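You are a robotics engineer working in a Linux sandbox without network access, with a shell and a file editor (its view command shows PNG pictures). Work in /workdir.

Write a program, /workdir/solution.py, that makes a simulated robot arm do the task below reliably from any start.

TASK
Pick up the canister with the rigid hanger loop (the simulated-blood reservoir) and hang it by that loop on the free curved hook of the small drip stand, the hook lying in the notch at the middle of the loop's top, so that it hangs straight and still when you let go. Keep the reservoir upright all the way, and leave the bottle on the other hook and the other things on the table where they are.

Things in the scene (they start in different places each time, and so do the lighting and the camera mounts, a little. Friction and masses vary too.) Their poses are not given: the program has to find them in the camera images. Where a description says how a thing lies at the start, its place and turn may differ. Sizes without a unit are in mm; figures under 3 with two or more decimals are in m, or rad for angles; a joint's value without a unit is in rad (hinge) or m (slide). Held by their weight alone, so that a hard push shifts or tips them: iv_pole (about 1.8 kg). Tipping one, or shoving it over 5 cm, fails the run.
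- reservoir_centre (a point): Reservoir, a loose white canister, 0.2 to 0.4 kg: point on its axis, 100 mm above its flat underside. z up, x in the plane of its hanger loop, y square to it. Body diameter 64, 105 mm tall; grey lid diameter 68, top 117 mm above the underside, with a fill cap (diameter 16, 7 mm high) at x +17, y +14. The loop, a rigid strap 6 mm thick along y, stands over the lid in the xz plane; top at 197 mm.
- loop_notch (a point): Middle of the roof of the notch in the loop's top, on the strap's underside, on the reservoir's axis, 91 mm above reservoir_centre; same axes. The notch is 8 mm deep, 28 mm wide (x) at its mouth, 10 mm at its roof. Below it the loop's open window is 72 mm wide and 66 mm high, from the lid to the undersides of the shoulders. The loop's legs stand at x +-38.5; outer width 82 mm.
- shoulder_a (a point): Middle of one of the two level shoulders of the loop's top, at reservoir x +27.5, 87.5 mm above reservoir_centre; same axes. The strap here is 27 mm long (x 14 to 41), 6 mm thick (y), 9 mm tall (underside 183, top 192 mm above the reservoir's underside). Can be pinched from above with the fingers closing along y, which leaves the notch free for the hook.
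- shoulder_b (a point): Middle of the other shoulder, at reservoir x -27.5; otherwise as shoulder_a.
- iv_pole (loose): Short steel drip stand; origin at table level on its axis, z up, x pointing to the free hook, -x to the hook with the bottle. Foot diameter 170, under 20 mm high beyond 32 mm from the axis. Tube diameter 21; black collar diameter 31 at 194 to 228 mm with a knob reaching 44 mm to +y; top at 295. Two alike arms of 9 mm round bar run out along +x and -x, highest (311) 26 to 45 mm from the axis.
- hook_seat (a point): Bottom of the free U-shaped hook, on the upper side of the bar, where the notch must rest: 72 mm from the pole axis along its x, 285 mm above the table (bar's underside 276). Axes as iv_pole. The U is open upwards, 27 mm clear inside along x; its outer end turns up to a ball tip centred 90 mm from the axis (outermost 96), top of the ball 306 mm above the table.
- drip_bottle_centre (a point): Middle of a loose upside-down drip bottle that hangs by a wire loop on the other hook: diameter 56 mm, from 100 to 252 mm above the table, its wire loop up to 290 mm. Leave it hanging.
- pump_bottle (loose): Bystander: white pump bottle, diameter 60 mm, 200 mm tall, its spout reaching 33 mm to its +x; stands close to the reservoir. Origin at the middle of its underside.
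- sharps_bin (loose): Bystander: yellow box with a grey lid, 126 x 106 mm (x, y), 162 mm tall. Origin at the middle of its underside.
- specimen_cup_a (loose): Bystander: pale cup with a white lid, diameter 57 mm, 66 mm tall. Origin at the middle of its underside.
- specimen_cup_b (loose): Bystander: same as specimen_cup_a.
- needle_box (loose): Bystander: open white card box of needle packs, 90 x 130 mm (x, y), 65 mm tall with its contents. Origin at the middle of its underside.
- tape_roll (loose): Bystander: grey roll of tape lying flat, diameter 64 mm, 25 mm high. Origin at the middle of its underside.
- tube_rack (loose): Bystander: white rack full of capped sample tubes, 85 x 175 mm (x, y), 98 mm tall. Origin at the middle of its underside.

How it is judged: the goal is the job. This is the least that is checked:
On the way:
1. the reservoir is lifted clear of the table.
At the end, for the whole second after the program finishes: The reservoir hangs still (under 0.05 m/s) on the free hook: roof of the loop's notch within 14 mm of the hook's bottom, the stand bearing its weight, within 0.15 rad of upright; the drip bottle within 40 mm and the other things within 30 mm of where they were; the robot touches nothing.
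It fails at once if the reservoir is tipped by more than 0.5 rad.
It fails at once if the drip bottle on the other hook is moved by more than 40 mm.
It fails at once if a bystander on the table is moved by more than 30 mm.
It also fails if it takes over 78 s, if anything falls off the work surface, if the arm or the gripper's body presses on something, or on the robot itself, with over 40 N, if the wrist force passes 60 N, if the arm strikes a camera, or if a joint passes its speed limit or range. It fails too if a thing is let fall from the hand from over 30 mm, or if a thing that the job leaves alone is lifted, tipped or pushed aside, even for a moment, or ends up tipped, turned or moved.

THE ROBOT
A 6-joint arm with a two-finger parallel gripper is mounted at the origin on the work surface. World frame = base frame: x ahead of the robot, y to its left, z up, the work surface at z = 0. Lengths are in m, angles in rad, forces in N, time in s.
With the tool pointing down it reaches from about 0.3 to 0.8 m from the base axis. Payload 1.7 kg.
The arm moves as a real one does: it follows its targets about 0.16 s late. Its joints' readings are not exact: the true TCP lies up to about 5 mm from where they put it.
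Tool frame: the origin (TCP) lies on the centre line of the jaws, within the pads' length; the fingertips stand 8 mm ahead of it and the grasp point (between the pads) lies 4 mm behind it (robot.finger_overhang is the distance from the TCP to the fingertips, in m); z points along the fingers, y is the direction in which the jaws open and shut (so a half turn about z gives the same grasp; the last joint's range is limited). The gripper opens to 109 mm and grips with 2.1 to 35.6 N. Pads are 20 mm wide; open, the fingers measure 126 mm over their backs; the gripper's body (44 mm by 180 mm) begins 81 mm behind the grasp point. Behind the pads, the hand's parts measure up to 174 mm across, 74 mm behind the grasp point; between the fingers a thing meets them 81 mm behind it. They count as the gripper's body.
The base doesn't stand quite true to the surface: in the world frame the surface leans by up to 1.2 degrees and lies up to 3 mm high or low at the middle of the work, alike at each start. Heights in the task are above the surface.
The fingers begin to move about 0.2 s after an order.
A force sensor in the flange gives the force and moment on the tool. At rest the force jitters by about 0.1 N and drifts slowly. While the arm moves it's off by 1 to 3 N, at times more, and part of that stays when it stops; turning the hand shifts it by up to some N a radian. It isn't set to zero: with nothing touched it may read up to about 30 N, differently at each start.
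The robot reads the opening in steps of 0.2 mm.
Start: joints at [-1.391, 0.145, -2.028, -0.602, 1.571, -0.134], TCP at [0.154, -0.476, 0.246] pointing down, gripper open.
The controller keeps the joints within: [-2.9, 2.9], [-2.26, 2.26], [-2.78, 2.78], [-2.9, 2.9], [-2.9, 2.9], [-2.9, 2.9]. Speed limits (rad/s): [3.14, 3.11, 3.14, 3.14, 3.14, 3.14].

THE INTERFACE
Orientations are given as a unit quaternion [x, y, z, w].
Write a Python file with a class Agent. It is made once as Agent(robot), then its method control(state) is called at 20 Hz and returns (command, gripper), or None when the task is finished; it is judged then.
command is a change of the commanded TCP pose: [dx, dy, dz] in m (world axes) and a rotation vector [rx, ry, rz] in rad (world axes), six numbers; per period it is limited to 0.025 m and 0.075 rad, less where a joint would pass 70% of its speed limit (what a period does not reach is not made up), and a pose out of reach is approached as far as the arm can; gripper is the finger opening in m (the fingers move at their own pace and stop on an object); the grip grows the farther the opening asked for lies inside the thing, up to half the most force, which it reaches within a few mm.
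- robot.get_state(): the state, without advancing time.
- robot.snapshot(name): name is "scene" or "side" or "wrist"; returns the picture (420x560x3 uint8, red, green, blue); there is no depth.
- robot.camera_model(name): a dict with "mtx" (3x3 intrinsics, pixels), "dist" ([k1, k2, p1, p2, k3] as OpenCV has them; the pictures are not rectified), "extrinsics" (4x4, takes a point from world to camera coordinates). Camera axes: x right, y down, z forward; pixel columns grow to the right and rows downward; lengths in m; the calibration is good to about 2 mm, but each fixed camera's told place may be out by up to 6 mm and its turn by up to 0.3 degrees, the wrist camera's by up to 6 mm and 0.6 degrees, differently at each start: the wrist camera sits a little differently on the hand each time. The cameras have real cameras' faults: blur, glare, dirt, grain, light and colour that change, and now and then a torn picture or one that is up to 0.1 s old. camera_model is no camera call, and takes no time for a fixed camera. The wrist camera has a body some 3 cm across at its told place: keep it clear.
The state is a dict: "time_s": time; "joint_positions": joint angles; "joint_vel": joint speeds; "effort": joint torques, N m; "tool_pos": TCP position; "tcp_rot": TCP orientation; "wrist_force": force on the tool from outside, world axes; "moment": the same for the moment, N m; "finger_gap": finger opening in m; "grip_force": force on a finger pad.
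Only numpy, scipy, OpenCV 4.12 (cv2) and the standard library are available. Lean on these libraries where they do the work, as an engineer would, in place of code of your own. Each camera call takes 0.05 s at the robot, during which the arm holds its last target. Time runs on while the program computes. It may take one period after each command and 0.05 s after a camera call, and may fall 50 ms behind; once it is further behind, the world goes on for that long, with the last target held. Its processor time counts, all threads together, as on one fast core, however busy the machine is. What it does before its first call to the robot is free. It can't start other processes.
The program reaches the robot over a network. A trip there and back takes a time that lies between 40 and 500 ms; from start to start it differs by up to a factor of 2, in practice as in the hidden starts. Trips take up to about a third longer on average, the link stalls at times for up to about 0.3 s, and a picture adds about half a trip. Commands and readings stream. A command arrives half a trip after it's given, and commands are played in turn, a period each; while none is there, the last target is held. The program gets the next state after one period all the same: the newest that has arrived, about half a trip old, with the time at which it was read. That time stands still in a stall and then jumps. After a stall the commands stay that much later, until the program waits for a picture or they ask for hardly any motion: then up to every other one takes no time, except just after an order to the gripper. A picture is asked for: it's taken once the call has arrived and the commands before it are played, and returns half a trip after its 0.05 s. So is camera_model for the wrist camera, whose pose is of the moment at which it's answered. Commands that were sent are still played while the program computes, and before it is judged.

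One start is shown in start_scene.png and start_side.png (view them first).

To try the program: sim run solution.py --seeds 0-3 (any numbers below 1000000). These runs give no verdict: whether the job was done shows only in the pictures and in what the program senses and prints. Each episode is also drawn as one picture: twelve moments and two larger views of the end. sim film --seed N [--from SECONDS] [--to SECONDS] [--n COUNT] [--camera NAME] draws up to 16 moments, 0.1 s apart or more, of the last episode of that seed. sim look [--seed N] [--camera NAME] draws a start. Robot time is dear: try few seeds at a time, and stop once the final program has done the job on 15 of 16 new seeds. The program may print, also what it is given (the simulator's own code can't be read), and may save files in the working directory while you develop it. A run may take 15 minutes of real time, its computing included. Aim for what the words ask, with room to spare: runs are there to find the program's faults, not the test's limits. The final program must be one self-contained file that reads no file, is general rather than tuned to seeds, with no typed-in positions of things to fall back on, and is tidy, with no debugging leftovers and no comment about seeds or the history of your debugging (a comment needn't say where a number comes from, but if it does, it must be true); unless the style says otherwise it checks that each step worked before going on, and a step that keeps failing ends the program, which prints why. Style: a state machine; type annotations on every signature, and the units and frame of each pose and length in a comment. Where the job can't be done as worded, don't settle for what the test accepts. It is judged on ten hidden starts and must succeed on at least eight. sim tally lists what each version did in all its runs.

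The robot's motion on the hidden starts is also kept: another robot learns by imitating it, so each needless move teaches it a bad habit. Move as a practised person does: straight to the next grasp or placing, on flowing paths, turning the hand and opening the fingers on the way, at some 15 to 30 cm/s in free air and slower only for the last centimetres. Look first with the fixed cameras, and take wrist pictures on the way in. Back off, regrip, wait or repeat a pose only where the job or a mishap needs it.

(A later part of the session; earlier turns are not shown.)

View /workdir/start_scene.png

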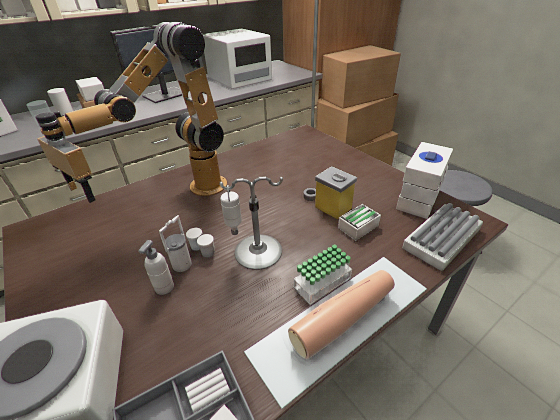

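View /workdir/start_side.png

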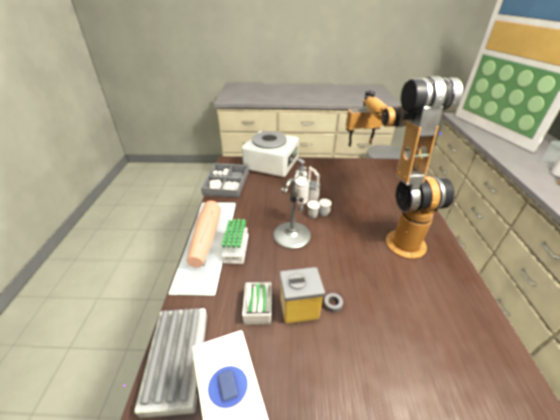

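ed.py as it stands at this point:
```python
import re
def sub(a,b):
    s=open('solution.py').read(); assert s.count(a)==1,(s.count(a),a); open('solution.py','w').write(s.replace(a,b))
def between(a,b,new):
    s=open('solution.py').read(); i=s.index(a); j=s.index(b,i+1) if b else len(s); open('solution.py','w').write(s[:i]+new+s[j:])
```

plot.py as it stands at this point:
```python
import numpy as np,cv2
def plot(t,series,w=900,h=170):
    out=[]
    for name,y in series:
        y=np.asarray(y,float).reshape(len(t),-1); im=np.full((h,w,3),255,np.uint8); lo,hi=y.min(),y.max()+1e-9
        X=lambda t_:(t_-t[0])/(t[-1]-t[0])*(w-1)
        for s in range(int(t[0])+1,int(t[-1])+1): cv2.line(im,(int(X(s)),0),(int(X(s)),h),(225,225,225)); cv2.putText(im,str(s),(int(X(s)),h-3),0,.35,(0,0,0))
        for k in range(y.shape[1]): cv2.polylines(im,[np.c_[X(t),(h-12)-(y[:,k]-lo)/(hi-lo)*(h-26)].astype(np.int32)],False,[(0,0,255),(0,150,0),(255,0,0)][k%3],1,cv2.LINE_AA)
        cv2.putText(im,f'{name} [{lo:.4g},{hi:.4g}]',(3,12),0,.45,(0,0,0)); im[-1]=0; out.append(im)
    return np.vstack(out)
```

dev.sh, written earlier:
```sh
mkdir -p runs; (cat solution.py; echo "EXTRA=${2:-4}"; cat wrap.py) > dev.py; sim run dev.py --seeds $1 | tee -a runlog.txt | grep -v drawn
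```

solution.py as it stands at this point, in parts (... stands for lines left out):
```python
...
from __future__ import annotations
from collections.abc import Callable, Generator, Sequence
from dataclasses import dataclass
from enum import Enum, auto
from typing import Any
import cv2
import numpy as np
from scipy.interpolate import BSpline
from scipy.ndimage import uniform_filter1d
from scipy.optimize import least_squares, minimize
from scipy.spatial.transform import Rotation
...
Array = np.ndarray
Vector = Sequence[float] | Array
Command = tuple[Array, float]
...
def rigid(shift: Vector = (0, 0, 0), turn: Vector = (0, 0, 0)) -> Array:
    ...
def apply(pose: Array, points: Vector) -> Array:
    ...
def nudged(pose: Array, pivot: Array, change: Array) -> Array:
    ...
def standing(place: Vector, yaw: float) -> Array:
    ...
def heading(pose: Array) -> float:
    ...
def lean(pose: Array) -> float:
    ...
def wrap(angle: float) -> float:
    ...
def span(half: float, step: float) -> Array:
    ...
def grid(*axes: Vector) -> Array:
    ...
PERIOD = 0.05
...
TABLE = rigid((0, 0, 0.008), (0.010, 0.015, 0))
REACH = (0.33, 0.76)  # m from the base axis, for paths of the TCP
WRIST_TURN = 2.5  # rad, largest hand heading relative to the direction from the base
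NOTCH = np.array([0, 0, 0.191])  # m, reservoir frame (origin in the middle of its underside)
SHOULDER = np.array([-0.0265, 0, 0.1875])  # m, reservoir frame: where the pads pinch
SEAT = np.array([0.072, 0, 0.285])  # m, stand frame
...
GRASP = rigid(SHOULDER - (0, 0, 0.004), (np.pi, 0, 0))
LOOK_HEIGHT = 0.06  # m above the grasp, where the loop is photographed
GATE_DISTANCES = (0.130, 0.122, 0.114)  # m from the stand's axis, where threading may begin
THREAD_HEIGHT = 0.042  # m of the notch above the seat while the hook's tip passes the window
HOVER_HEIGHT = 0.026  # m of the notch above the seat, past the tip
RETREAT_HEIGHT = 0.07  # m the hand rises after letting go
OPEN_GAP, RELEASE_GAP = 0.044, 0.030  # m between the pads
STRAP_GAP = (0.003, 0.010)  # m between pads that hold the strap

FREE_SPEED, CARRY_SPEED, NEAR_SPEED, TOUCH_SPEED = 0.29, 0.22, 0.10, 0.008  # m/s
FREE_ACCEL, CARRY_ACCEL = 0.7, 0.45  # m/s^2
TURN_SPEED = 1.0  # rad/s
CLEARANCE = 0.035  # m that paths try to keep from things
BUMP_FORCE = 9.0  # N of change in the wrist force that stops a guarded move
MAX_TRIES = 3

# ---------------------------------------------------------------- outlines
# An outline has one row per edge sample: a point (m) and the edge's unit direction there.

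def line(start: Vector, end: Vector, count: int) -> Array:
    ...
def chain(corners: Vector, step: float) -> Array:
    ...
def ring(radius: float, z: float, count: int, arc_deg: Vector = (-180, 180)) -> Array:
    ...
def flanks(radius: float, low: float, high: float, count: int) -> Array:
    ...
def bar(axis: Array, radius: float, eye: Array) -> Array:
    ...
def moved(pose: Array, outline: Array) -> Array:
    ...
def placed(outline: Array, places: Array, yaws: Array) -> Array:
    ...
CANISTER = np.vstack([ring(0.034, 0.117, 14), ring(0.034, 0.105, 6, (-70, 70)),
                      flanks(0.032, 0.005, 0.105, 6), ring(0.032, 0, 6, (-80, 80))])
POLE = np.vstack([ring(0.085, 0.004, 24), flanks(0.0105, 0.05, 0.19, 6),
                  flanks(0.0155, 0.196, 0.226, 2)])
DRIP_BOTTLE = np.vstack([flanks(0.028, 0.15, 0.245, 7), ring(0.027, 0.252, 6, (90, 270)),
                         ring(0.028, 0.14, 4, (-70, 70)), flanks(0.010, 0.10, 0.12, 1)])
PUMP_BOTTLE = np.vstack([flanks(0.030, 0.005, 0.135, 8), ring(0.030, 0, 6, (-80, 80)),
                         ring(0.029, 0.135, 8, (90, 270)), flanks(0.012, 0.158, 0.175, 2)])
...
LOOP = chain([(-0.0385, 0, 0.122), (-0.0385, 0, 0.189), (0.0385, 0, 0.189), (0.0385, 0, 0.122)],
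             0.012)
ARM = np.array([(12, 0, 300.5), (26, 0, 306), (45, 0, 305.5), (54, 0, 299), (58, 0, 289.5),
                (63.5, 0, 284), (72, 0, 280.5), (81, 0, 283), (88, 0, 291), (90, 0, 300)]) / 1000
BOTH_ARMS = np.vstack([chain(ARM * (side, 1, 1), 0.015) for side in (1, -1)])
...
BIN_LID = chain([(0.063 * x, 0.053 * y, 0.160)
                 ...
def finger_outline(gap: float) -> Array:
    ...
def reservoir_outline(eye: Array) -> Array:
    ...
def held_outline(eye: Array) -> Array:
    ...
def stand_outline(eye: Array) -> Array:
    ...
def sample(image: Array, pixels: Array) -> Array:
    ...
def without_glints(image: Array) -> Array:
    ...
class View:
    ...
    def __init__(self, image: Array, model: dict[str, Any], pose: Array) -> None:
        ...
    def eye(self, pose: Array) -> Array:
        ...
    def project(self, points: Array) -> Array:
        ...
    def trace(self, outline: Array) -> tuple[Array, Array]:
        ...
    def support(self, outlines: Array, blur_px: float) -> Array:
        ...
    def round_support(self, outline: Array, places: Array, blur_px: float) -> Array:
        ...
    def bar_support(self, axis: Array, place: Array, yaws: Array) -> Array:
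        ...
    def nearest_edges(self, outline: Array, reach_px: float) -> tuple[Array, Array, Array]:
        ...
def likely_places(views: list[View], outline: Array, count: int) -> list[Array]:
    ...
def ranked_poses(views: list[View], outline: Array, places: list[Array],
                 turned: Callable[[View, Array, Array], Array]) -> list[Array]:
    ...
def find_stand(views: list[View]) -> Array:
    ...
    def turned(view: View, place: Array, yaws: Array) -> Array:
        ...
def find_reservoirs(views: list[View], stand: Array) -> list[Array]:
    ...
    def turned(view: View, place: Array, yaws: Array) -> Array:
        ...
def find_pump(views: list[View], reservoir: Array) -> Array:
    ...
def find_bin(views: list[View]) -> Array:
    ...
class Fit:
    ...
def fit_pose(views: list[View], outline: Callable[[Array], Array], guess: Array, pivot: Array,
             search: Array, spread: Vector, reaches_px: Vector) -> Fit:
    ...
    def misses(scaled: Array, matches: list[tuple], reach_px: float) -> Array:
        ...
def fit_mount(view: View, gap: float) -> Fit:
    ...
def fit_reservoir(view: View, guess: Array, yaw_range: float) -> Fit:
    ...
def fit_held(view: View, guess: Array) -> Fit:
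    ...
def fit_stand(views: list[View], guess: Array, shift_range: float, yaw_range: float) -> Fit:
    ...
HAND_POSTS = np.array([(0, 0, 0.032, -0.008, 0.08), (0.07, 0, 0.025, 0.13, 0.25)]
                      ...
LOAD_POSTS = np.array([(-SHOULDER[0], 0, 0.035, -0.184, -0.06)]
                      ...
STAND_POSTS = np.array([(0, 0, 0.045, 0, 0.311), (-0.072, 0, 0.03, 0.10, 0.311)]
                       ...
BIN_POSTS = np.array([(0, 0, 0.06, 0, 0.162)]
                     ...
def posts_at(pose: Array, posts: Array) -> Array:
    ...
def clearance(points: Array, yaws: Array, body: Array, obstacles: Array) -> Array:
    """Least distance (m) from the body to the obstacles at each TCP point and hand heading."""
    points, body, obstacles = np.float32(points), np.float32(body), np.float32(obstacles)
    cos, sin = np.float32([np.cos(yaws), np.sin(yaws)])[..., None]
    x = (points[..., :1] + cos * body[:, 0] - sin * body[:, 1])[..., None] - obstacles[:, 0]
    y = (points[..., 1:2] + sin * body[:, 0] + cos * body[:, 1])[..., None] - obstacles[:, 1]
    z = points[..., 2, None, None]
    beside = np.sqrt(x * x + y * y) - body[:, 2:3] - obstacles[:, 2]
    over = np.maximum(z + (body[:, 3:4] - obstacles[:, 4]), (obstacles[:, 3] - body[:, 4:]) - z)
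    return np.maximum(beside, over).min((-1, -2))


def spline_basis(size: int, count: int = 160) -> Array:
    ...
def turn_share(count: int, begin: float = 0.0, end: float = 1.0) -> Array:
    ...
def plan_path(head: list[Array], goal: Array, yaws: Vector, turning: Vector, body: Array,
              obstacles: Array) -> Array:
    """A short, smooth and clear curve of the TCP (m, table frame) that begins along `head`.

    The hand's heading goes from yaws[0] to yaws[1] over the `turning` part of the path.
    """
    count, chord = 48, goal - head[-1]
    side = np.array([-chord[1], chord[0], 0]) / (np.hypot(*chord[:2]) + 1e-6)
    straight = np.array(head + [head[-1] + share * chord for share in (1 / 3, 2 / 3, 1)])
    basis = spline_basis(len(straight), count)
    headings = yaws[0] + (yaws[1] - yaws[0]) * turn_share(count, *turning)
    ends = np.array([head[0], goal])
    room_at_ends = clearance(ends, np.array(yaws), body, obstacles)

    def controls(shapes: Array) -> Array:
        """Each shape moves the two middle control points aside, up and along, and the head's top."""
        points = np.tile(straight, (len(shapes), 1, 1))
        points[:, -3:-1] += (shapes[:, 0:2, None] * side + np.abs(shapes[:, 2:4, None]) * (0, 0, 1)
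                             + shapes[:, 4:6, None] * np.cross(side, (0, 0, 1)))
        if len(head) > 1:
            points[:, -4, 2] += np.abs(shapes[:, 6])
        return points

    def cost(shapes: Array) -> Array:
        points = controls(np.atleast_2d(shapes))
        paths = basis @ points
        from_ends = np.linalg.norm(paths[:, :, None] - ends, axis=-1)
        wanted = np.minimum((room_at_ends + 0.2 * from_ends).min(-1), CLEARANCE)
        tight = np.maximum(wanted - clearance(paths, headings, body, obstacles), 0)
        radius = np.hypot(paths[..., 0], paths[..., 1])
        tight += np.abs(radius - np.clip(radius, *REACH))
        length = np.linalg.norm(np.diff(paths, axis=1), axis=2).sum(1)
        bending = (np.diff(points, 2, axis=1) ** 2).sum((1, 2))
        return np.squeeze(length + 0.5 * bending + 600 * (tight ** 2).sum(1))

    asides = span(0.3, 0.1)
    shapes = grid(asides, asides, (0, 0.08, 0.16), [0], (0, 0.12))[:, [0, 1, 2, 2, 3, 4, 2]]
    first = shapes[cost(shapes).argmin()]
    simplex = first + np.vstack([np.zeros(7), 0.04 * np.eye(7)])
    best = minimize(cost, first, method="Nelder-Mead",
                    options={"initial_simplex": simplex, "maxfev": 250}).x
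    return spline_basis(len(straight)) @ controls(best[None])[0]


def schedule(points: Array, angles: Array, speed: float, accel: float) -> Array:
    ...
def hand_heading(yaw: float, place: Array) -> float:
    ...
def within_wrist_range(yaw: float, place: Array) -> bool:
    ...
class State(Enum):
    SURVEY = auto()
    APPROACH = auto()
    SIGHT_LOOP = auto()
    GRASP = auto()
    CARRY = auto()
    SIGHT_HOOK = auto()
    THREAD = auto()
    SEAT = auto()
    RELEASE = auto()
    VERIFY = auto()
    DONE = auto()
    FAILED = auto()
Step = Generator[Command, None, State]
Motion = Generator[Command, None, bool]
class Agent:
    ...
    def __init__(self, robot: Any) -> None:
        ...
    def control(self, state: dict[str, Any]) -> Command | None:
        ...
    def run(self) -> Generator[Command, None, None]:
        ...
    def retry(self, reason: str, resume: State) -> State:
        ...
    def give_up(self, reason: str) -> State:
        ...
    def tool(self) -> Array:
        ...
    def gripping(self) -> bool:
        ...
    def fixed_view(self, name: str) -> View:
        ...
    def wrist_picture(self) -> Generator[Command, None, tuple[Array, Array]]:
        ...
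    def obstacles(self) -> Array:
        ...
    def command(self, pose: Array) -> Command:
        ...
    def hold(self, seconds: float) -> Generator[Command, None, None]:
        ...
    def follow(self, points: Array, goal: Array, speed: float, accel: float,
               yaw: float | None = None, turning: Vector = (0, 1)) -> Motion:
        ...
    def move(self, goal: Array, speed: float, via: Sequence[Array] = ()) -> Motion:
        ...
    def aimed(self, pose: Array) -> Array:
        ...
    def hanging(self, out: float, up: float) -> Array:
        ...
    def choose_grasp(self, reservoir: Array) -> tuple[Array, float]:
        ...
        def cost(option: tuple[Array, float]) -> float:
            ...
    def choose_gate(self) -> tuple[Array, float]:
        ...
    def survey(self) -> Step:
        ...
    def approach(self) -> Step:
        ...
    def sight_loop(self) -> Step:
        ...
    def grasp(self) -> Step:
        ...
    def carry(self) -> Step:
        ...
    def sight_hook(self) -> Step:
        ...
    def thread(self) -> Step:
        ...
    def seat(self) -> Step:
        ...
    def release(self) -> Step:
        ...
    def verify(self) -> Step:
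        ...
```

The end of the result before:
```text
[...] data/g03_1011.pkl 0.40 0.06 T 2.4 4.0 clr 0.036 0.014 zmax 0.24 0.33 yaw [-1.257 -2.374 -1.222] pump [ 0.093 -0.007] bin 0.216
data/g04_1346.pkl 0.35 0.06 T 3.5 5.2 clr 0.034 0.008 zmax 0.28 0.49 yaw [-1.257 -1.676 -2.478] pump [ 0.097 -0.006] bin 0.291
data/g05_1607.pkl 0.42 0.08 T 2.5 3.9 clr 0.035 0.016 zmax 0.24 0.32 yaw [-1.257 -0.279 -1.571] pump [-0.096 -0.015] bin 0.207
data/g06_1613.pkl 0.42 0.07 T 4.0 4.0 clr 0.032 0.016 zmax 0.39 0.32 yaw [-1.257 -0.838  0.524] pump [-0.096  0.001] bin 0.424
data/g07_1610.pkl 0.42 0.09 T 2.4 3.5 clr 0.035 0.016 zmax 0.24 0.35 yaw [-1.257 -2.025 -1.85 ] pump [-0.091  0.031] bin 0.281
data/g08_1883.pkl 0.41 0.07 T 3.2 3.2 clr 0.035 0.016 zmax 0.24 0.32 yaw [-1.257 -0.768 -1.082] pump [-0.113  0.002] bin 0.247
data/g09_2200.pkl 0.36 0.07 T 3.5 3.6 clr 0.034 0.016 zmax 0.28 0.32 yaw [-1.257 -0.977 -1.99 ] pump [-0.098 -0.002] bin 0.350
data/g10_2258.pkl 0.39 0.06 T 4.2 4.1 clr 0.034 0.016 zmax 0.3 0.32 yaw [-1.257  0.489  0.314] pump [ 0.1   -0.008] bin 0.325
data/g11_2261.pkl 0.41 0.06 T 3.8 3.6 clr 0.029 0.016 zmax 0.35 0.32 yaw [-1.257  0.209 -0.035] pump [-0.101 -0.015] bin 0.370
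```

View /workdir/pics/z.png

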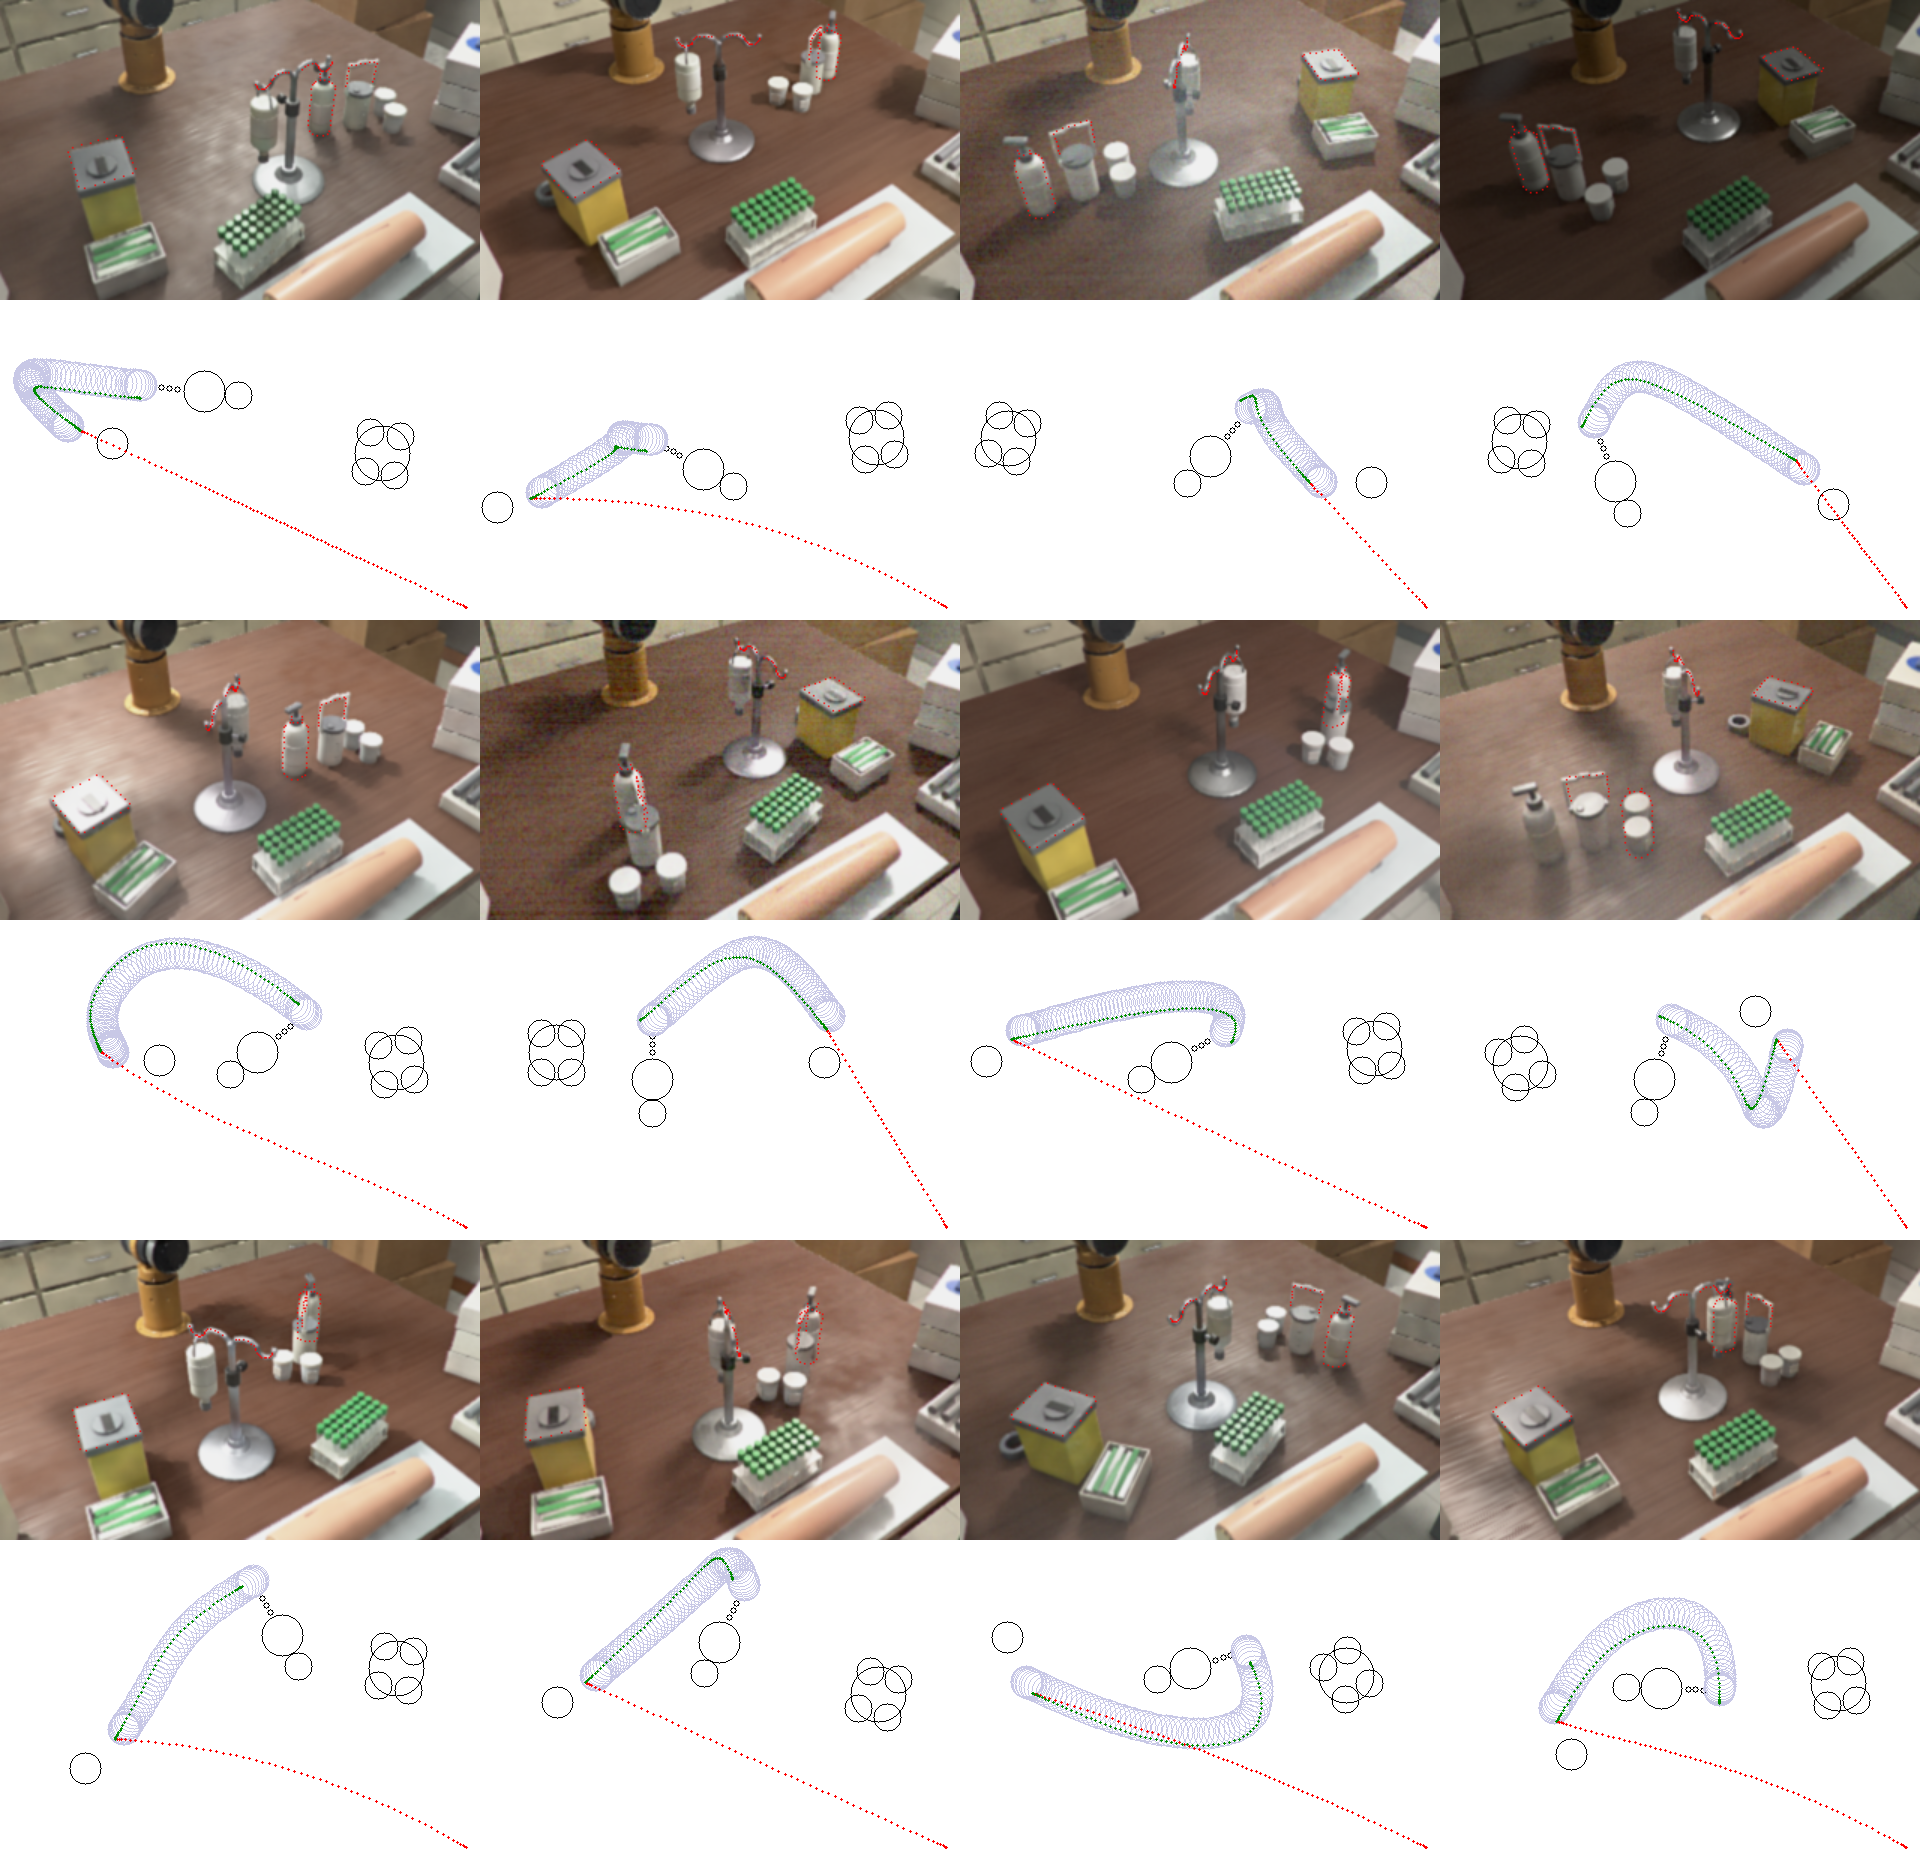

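```bash
cd /workdir; python3 - <<'E'
from ed import *
sub('''    over = np.maximum(z + (body[:, 3:4] - obstacles[:, 4]), (obstacles[:, 3] - body[:, 4:]) - z)
    return np.maximum(beside, over).min((-1, -2))''','''    over = z + (body[:, 3:4] - obstacles[:, 4])
    under = (obstacles[:, 3] - body[:, 4:]) - z
    # The lid is meant to pass close under the hook, so room overhead counts for more.
    return np.maximum(beside, np.maximum(over, 2.5 * under)).min((-1, -2))''')
sub("room_at_ends + 0.2 * from_ends","room_at_ends + 0.1 * from_ends")
sub("length + 0.5 * bending + 600","length + 1.0 * bending + 400")
sub('"maxfev": 250','"maxfev": 400')
sub("CLEARANCE = 0.035 ","CLEARANCE = 0.03 ")
E
OPENBLAS_NUM_THREADS=1 python3 t3.py 0 12
```

View /workdir/pics/z.png

```text
data/g00_1009.pkl 0.50 0.12 T 4.7 4.3 clr 0.035 0.020 zmax 0.24 0.32 yaw [-1.257  1.257 -0.105] pump [-0.099  0.006] bin 0.394
data/g01_1010.pkl 0.51 0.09 T 3.8 2.5 clr 0.028 0.020 zmax 0.36 0.32 yaw [-1.257 -1.047 -0.524] pump [-0.096  0.018] bin 0.368
data/g02_1008.pkl 0.54 0.12 T 1.9 2.5 clr 0.036 0.025 zmax 0.24 0.32 yaw [-1.257 -1.606 -2.269] pump [0.104 0.004] bin 0.423
data/g03_1011.pkl 0.49 0.14 T 2.4 3.7 clr 0.036 0.015 zmax 0.24 0.32 yaw [-1.257 -2.374 -1.222] pump [ 0.093 -0.007] bin 0.216
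data/g04_1346.pkl 0.55 0.11 T 3.5 4.0 clr 0.029 0.018 zmax 0.28 0.37 yaw [-1.257 -1.676 -2.478] pump [ 0.097 -0.006] bin 0.291
data/g05_1607.pkl 0.49 0.11 T 2.5 3.6 clr 0.035 0.018 zmax 0.24 0.32 yaw [-1.257 -0.279 -1.571] pump [-0.096 -0.015] bin 0.207
data/g06_1613.pkl 0.47 0.14 T 4.0 3.9 clr 0.025 0.017 zmax 0.37 0.32 yaw [-1.257 -0.838  0.524] pump [-0.096  0.001] bin 0.424
data/g07_1610.pkl 0.51 0.14 T 2.4 2.8 clr 0.035 0.020 zmax 0.24 0.32 yaw [-1.257 -2.025 -1.85 ] pump [-0.091  0.031] bin 0.281
data/g08_1883.pkl 0.47 0.12 T 3.2 3.2 clr 0.035 0.026 zmax 0.24 0.32 yaw [-1.257 -0.768 -1.082] pump [-0.113  0.002] bin 0.247
data/g09_2200.pkl 0.47 0.12 T 3.4 3.4 clr 0.029 0.019 zmax 0.24 0.32 yaw [-1.257 -0.977 -1.99 ] pump [-0.098 -0.002] bin 0.350
data/g10_2258.pkl 0.46 0.08 T 4.2 3.6 clr 0.027 0.022 zmax 0.29 0.34 yaw [-1.257  0.489  0.314] pump [ 0.1   -0.008] bin 0.325
data/g11_2261.pkl 0.44 0.10 T 3.8 3.5 clr 0.022 0.024 zmax 0.32 0.33 yaw [-1.257  0.209 -0.035] pump [-0.101 -0.015] bin 0.370
```

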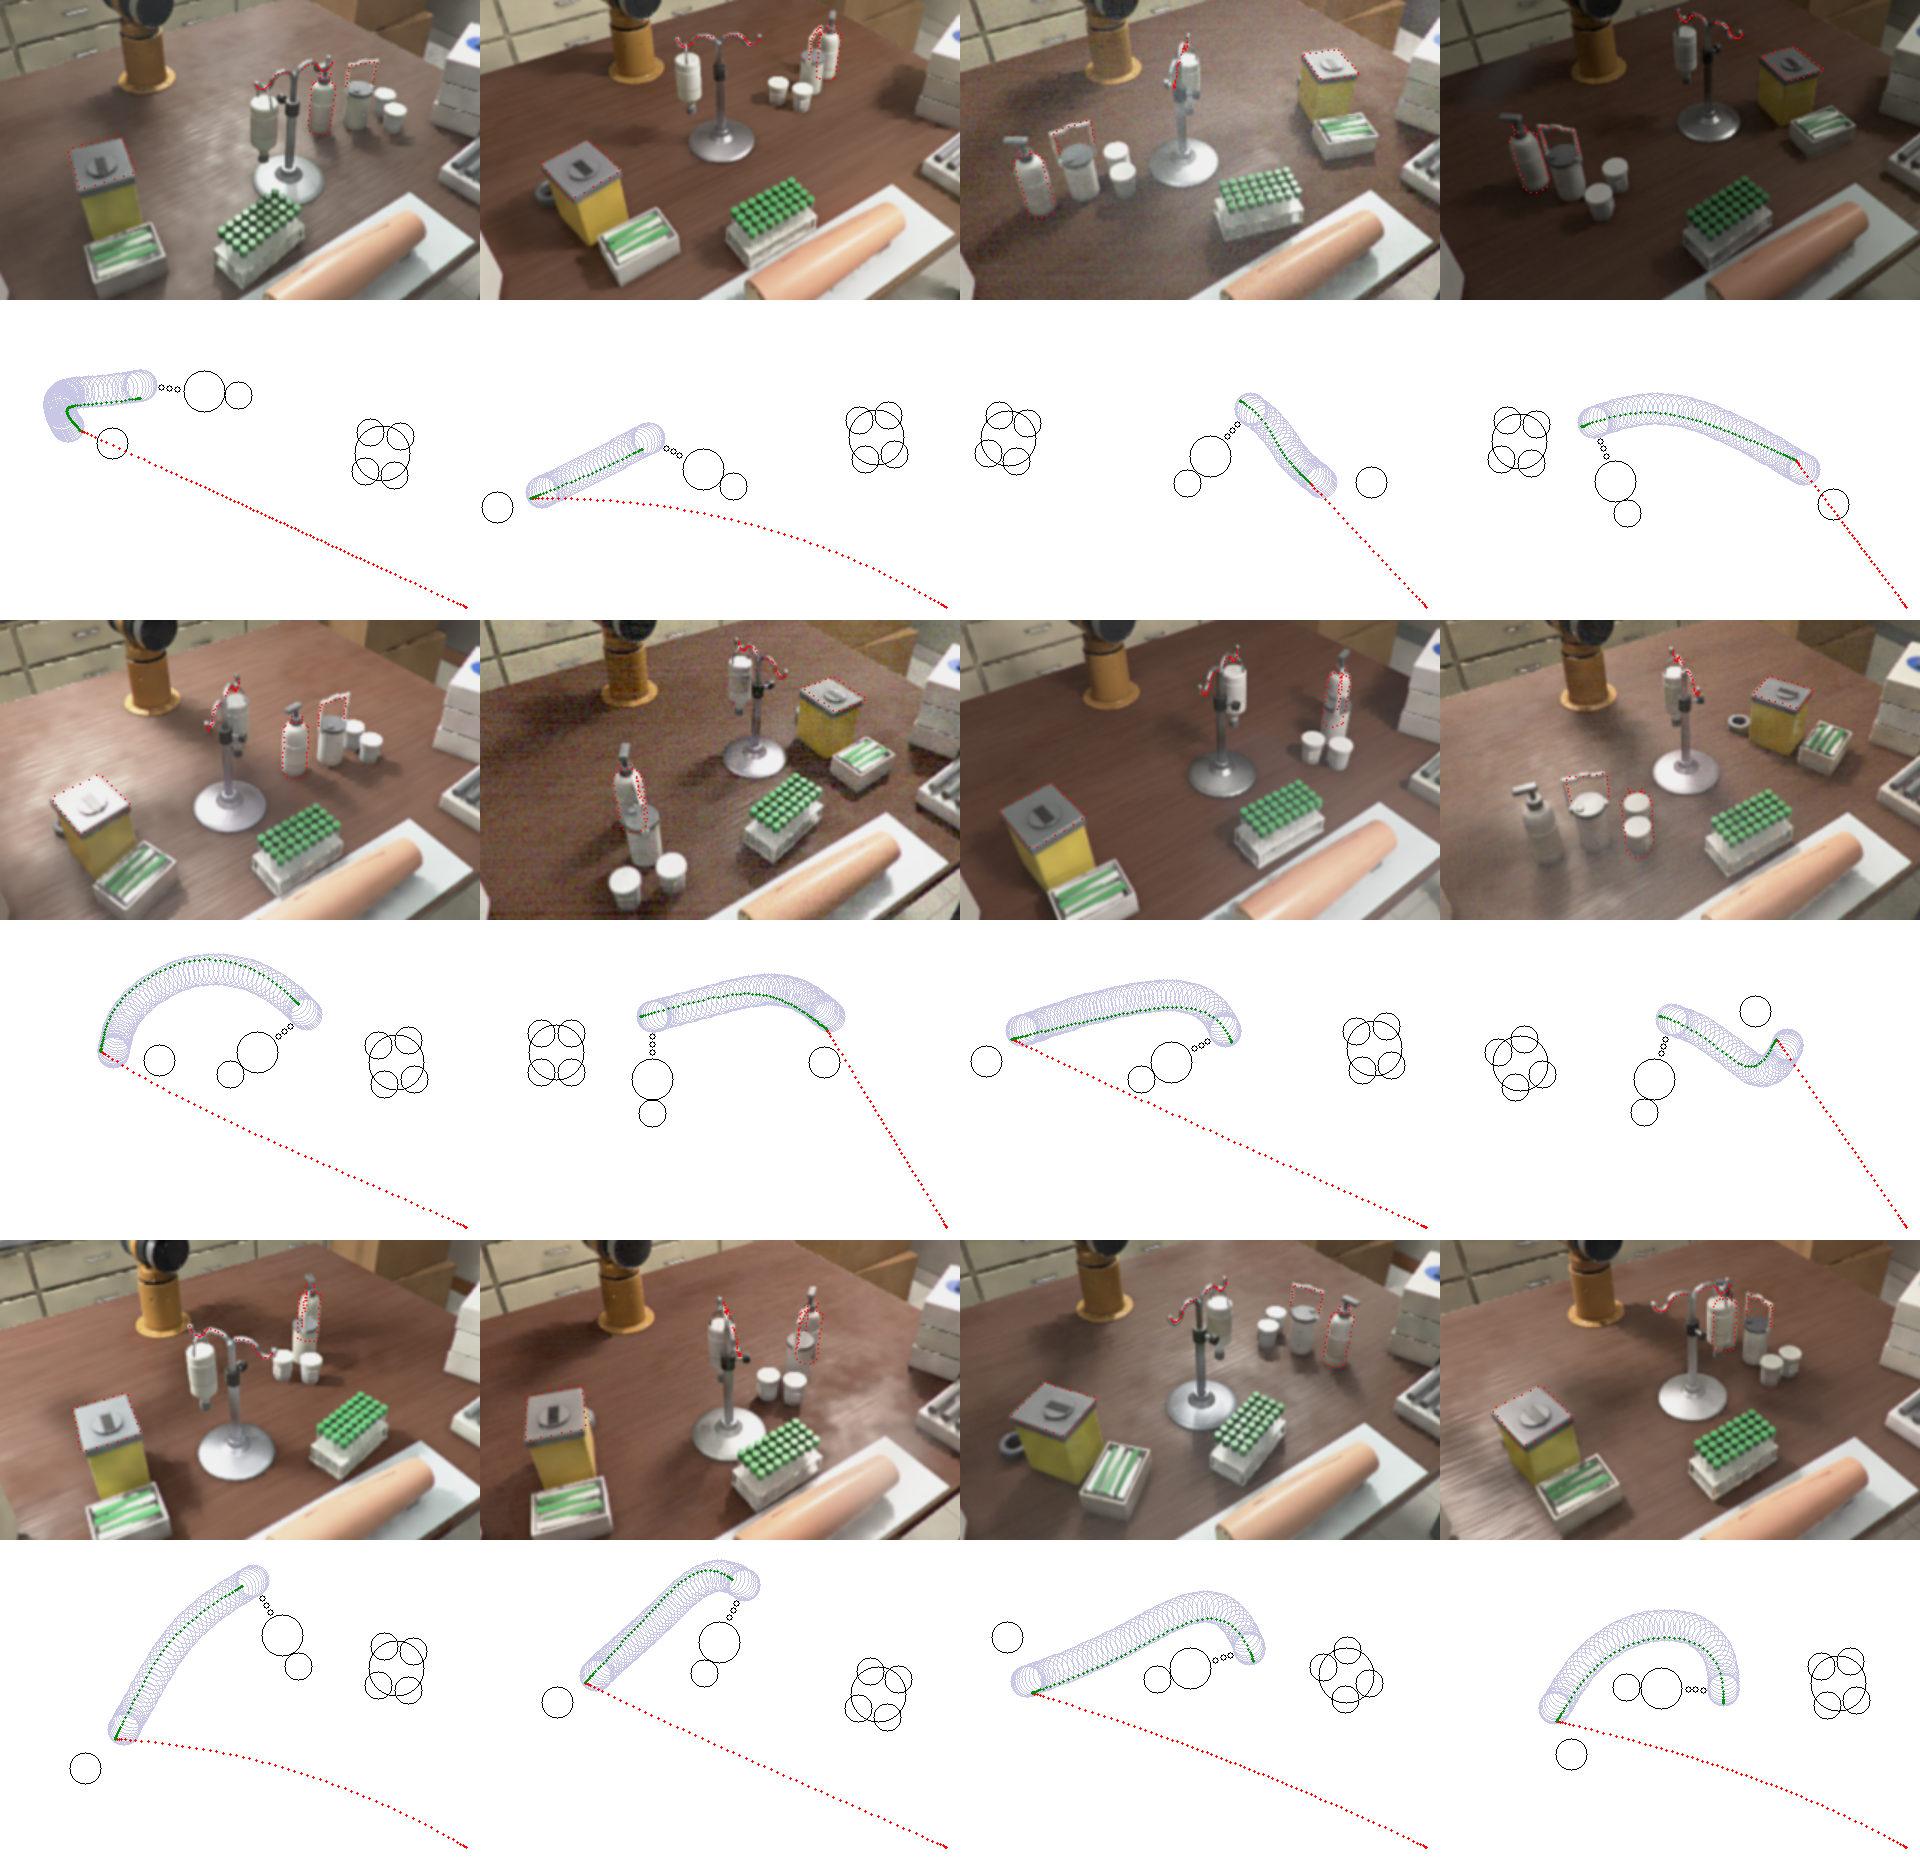

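```bash
cd /workdir; bash dev.sh 1-3; cat > show.py <<'E'
import pickle,glob,sys,os
from solution import *; from plot import plot
fs=[f'runs/r{p}.pkl' for p in sys.argv[1:]] or sorted(glob.glob('runs/r*.pkl'),key=os.path.getmtime)[-4:]
rows=[];pl=[]
for f in fs:
    d=pickle.load(open(f,'rb')); ims={}
    for name,k,cam,g,T,q in d['fits']:
        if name=='<lambda>': continue
        v=View(d['pics'][k][1],d['wrist_m'],cam)
        im=ims.setdefault(k,cv2.resize(cv2.undistort(d['pics'][k][1],d['wrist_m']['mtx'],d['wrist_m']['dist'])[...,::-1],None,fx=1.5,fy=1.5,interpolation=cv2.INTER_CUBIC))
        for u in v.project(moved(T,globals()[name](v.eye(T)))[:,:3]): cv2.circle(im,tuple((u*1.5+.25).round().astype(int).tolist()),1,(0,0,255) if name[0]!='s' else (0,200,0),-1)
    r=[im[90:480,170:670] for im in ims.values()]; r=(r+[r[0]*0]*4)[:4]; rows.append(np.hstack(r))
    L=[s for s in d['log'] if s['S'] in('SEAT','RELEASE')]
    if L:
        g=lambda k:np.array([s[k] for s in L]); t=g('time_s'); R=Rotation.from_quat(L[0]['tcp_rot']).as_matrix(); t=np.arange(len(t))*.05
        F=g('wrist_force')@R; M=g('moment')@R
        pl.append(plot(t,[('z',np.c_[g('tool_pos')[:,2],apply(TABLE,g('target')[:,:3,3])[:,2]].clip(0,g('tool_pos')[:,2].min()+.015)),('F',F-F[:5].mean(0)),('M',M-M[:5].mean(0)),('gap',np.c_[g('finger_gap'),g('cg')].clip(0,.012)),('grip',g('grip_force'))],w=2000//len(fs)))
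cv2.imwrite('pics/z.png',np.vstack(rows)); cv2.imwrite('pics/y.png',np.hstack(pl))
E
python3 show.py
```

View /workdir/pics/z.png

View /workdir/pics/y.png

```text
seed 1: ran (21.99 s, 0.79 s of it while the program computed)
  peaks (forces smoothed over 0.04 s; joint_speed as a share of its limit): {'wrist_N': 10.77, 'joint_speed': 0.24}
  printed:
      fit <lambda>          q 0.91 d [-1.8 -2.5 -0.7] [ 0.002  0.    -0.001] 0.03s
      fit reservoir_outline q 0.99 d [0.9 3.1 0.3] [-0.008 -0.     0.013] 0.04s
      fit held_outline      q 0.83 d [-0.3  0.3  3. ] [-0.008  0.012 -0.005] 0.02s
      fit stand_outline     q 0.53 d [3.2 9.8 0.8] [-0.004  0.005  0.081] 0.07s
      fit held_outline      q 0.79 d [ 0.1 -0.1  0.5] [ 0.004 -0.005 -0.   ] 0.02s
      fit stand_outline     q 0.59 d [ 0.7 -0.2  0. ] [0.003 0.    0.011] 0.03s
      fit reservoir_outline q 0.88 d [ 0.4 -0.  -1. ] [ 0.005 -0.118  0.009] 0.17s
    VERIFY: notch 1.1 mm from the seat, leaning 0.118 rad; trying again
      fit reservoir_outline q 0.88 d [ 1.1 -0.2  0.3] [0.    0.034 0.001] 0.20s
    The reservoir hangs on the hook: notch 1.2 mm from the seat, leaning 0.034 rad
    APPROACH 0.0 SIGHT_LOOP 5.6 GRASP 5.9 CARRY 7.8 SIGHT_HOOK 12.2 THREAD 12.4 SEAT 14.1 RELEASE 16.8 VERIFY 18.5 DONE 19.4
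    pid 6931
seed 2: ran (18.97 s, 0.66 s of it while the program computed)
  peaks (forces smoothed over 0.04 s; joint_speed as a share of its limit): {'wrist_N': 10.49, 'joint_speed': 0.37}
  printed:
      fit <lambda>          q 0.91 d [-3.8  2.5  1.5] [-0.001 -0.     0.007] 0.03s
      fit reservoir_outline q 0.92 d [ 3.3  1.  -1.5] [-0.01   0.002  0.01 ] 0.04s
      fit held_outline      q 0.75 d [0.1 0.3 2.3] [-0.007 -0.003 -0.005] 0.02s
      fit stand_outline     q 0.58 d [-6.9 -3.8  1.3] [-0.004  0.002 -0.05 ] 0.07s
      fit held_outline      q 0.80 d [ 0.  -0.  -0.1] [-0.001  0.     0.   ] 0.02s
      fit stand_outline     q 0.61 d [-0.3 -0.2 -1.1] [ 0.002 -0.     0.011] 0.05s
      fit reservoir_outline q 0.72 d [0.3 1.2 0.2] [ 0.015 -0.082  0.022] 0.15s
    The reservoir hangs on the hook: notch 1.3 mm from the seat, leaning 0.084 rad
    APPROACH 0.0 SIGHT_LOOP 3.5 GRASP 3.8 CARRY 5.8 SIGHT_HOOK 9.5 THREAD 9.7 SEAT 11.5 RELEASE 14.2 VERIFY 15.9 DONE 16.2
    pid 6933
seed 3: ran (18.81 s, 0.78 s of it while the program computed)
  peaks (forces smoothed over 0.04 s; joint_speed as a share of its limit): {'wrist_N': 11.79, 'joint_speed': 0.28}
  printed:
      fit <lambda>          q 0.91 d [ 1.1  2.  -2.1] [ 0.004 -0.002 -0.   ] 0.04s
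      fit reservoir_outline q 0.99 d [-2.3 -2.7  0.5] [ 0.006 -0.009 -0.048] 0.03s
      fit held_outline      q 0.92 d [ 0.7 -0.   2.7] [ 0.002 -0.007 -0.001] 0.02s
      fit stand_outline     q 0.64 d [-3.   4.6  1.3] [-0.     0.002  0.011] 0.06s
      fit held_outline      q 0.91 d [ 0.  -0.   0.2] [-0.002 -0.002 -0.   ] 0.02s
      fit stand_outline     q 0.63 d [-0.4  0.8 -1.1] [-0.001 -0.001 -0.001] 0.04s
      fit reservoir_outline q 0.84 d [ 0.7  0.3 -0.6] [ 0.008 -0.134 -0.001] 0.18s
    VERIFY: notch 1.0 mm from the seat, leaning 0.134 rad; trying again
      fit reservoir_outline q 0.89 d [ 1.3  0.4 -0.9] [ 0.006  0.028 -0.001] 0.18s
    The reservoir hangs on the hook: notch 1.6 mm from the seat, leaning 0.029 rad
    APPROACH 0.0 SIGHT_LOOP 4.7 GRASP 4.9 CARRY 6.7 SIGHT_HOOK 9.3 THREAD 9.5 SEAT 11.1 RELEASE 13.8 VERIFY 15.5 DONE 16.4
    pid 6934
3 run
```

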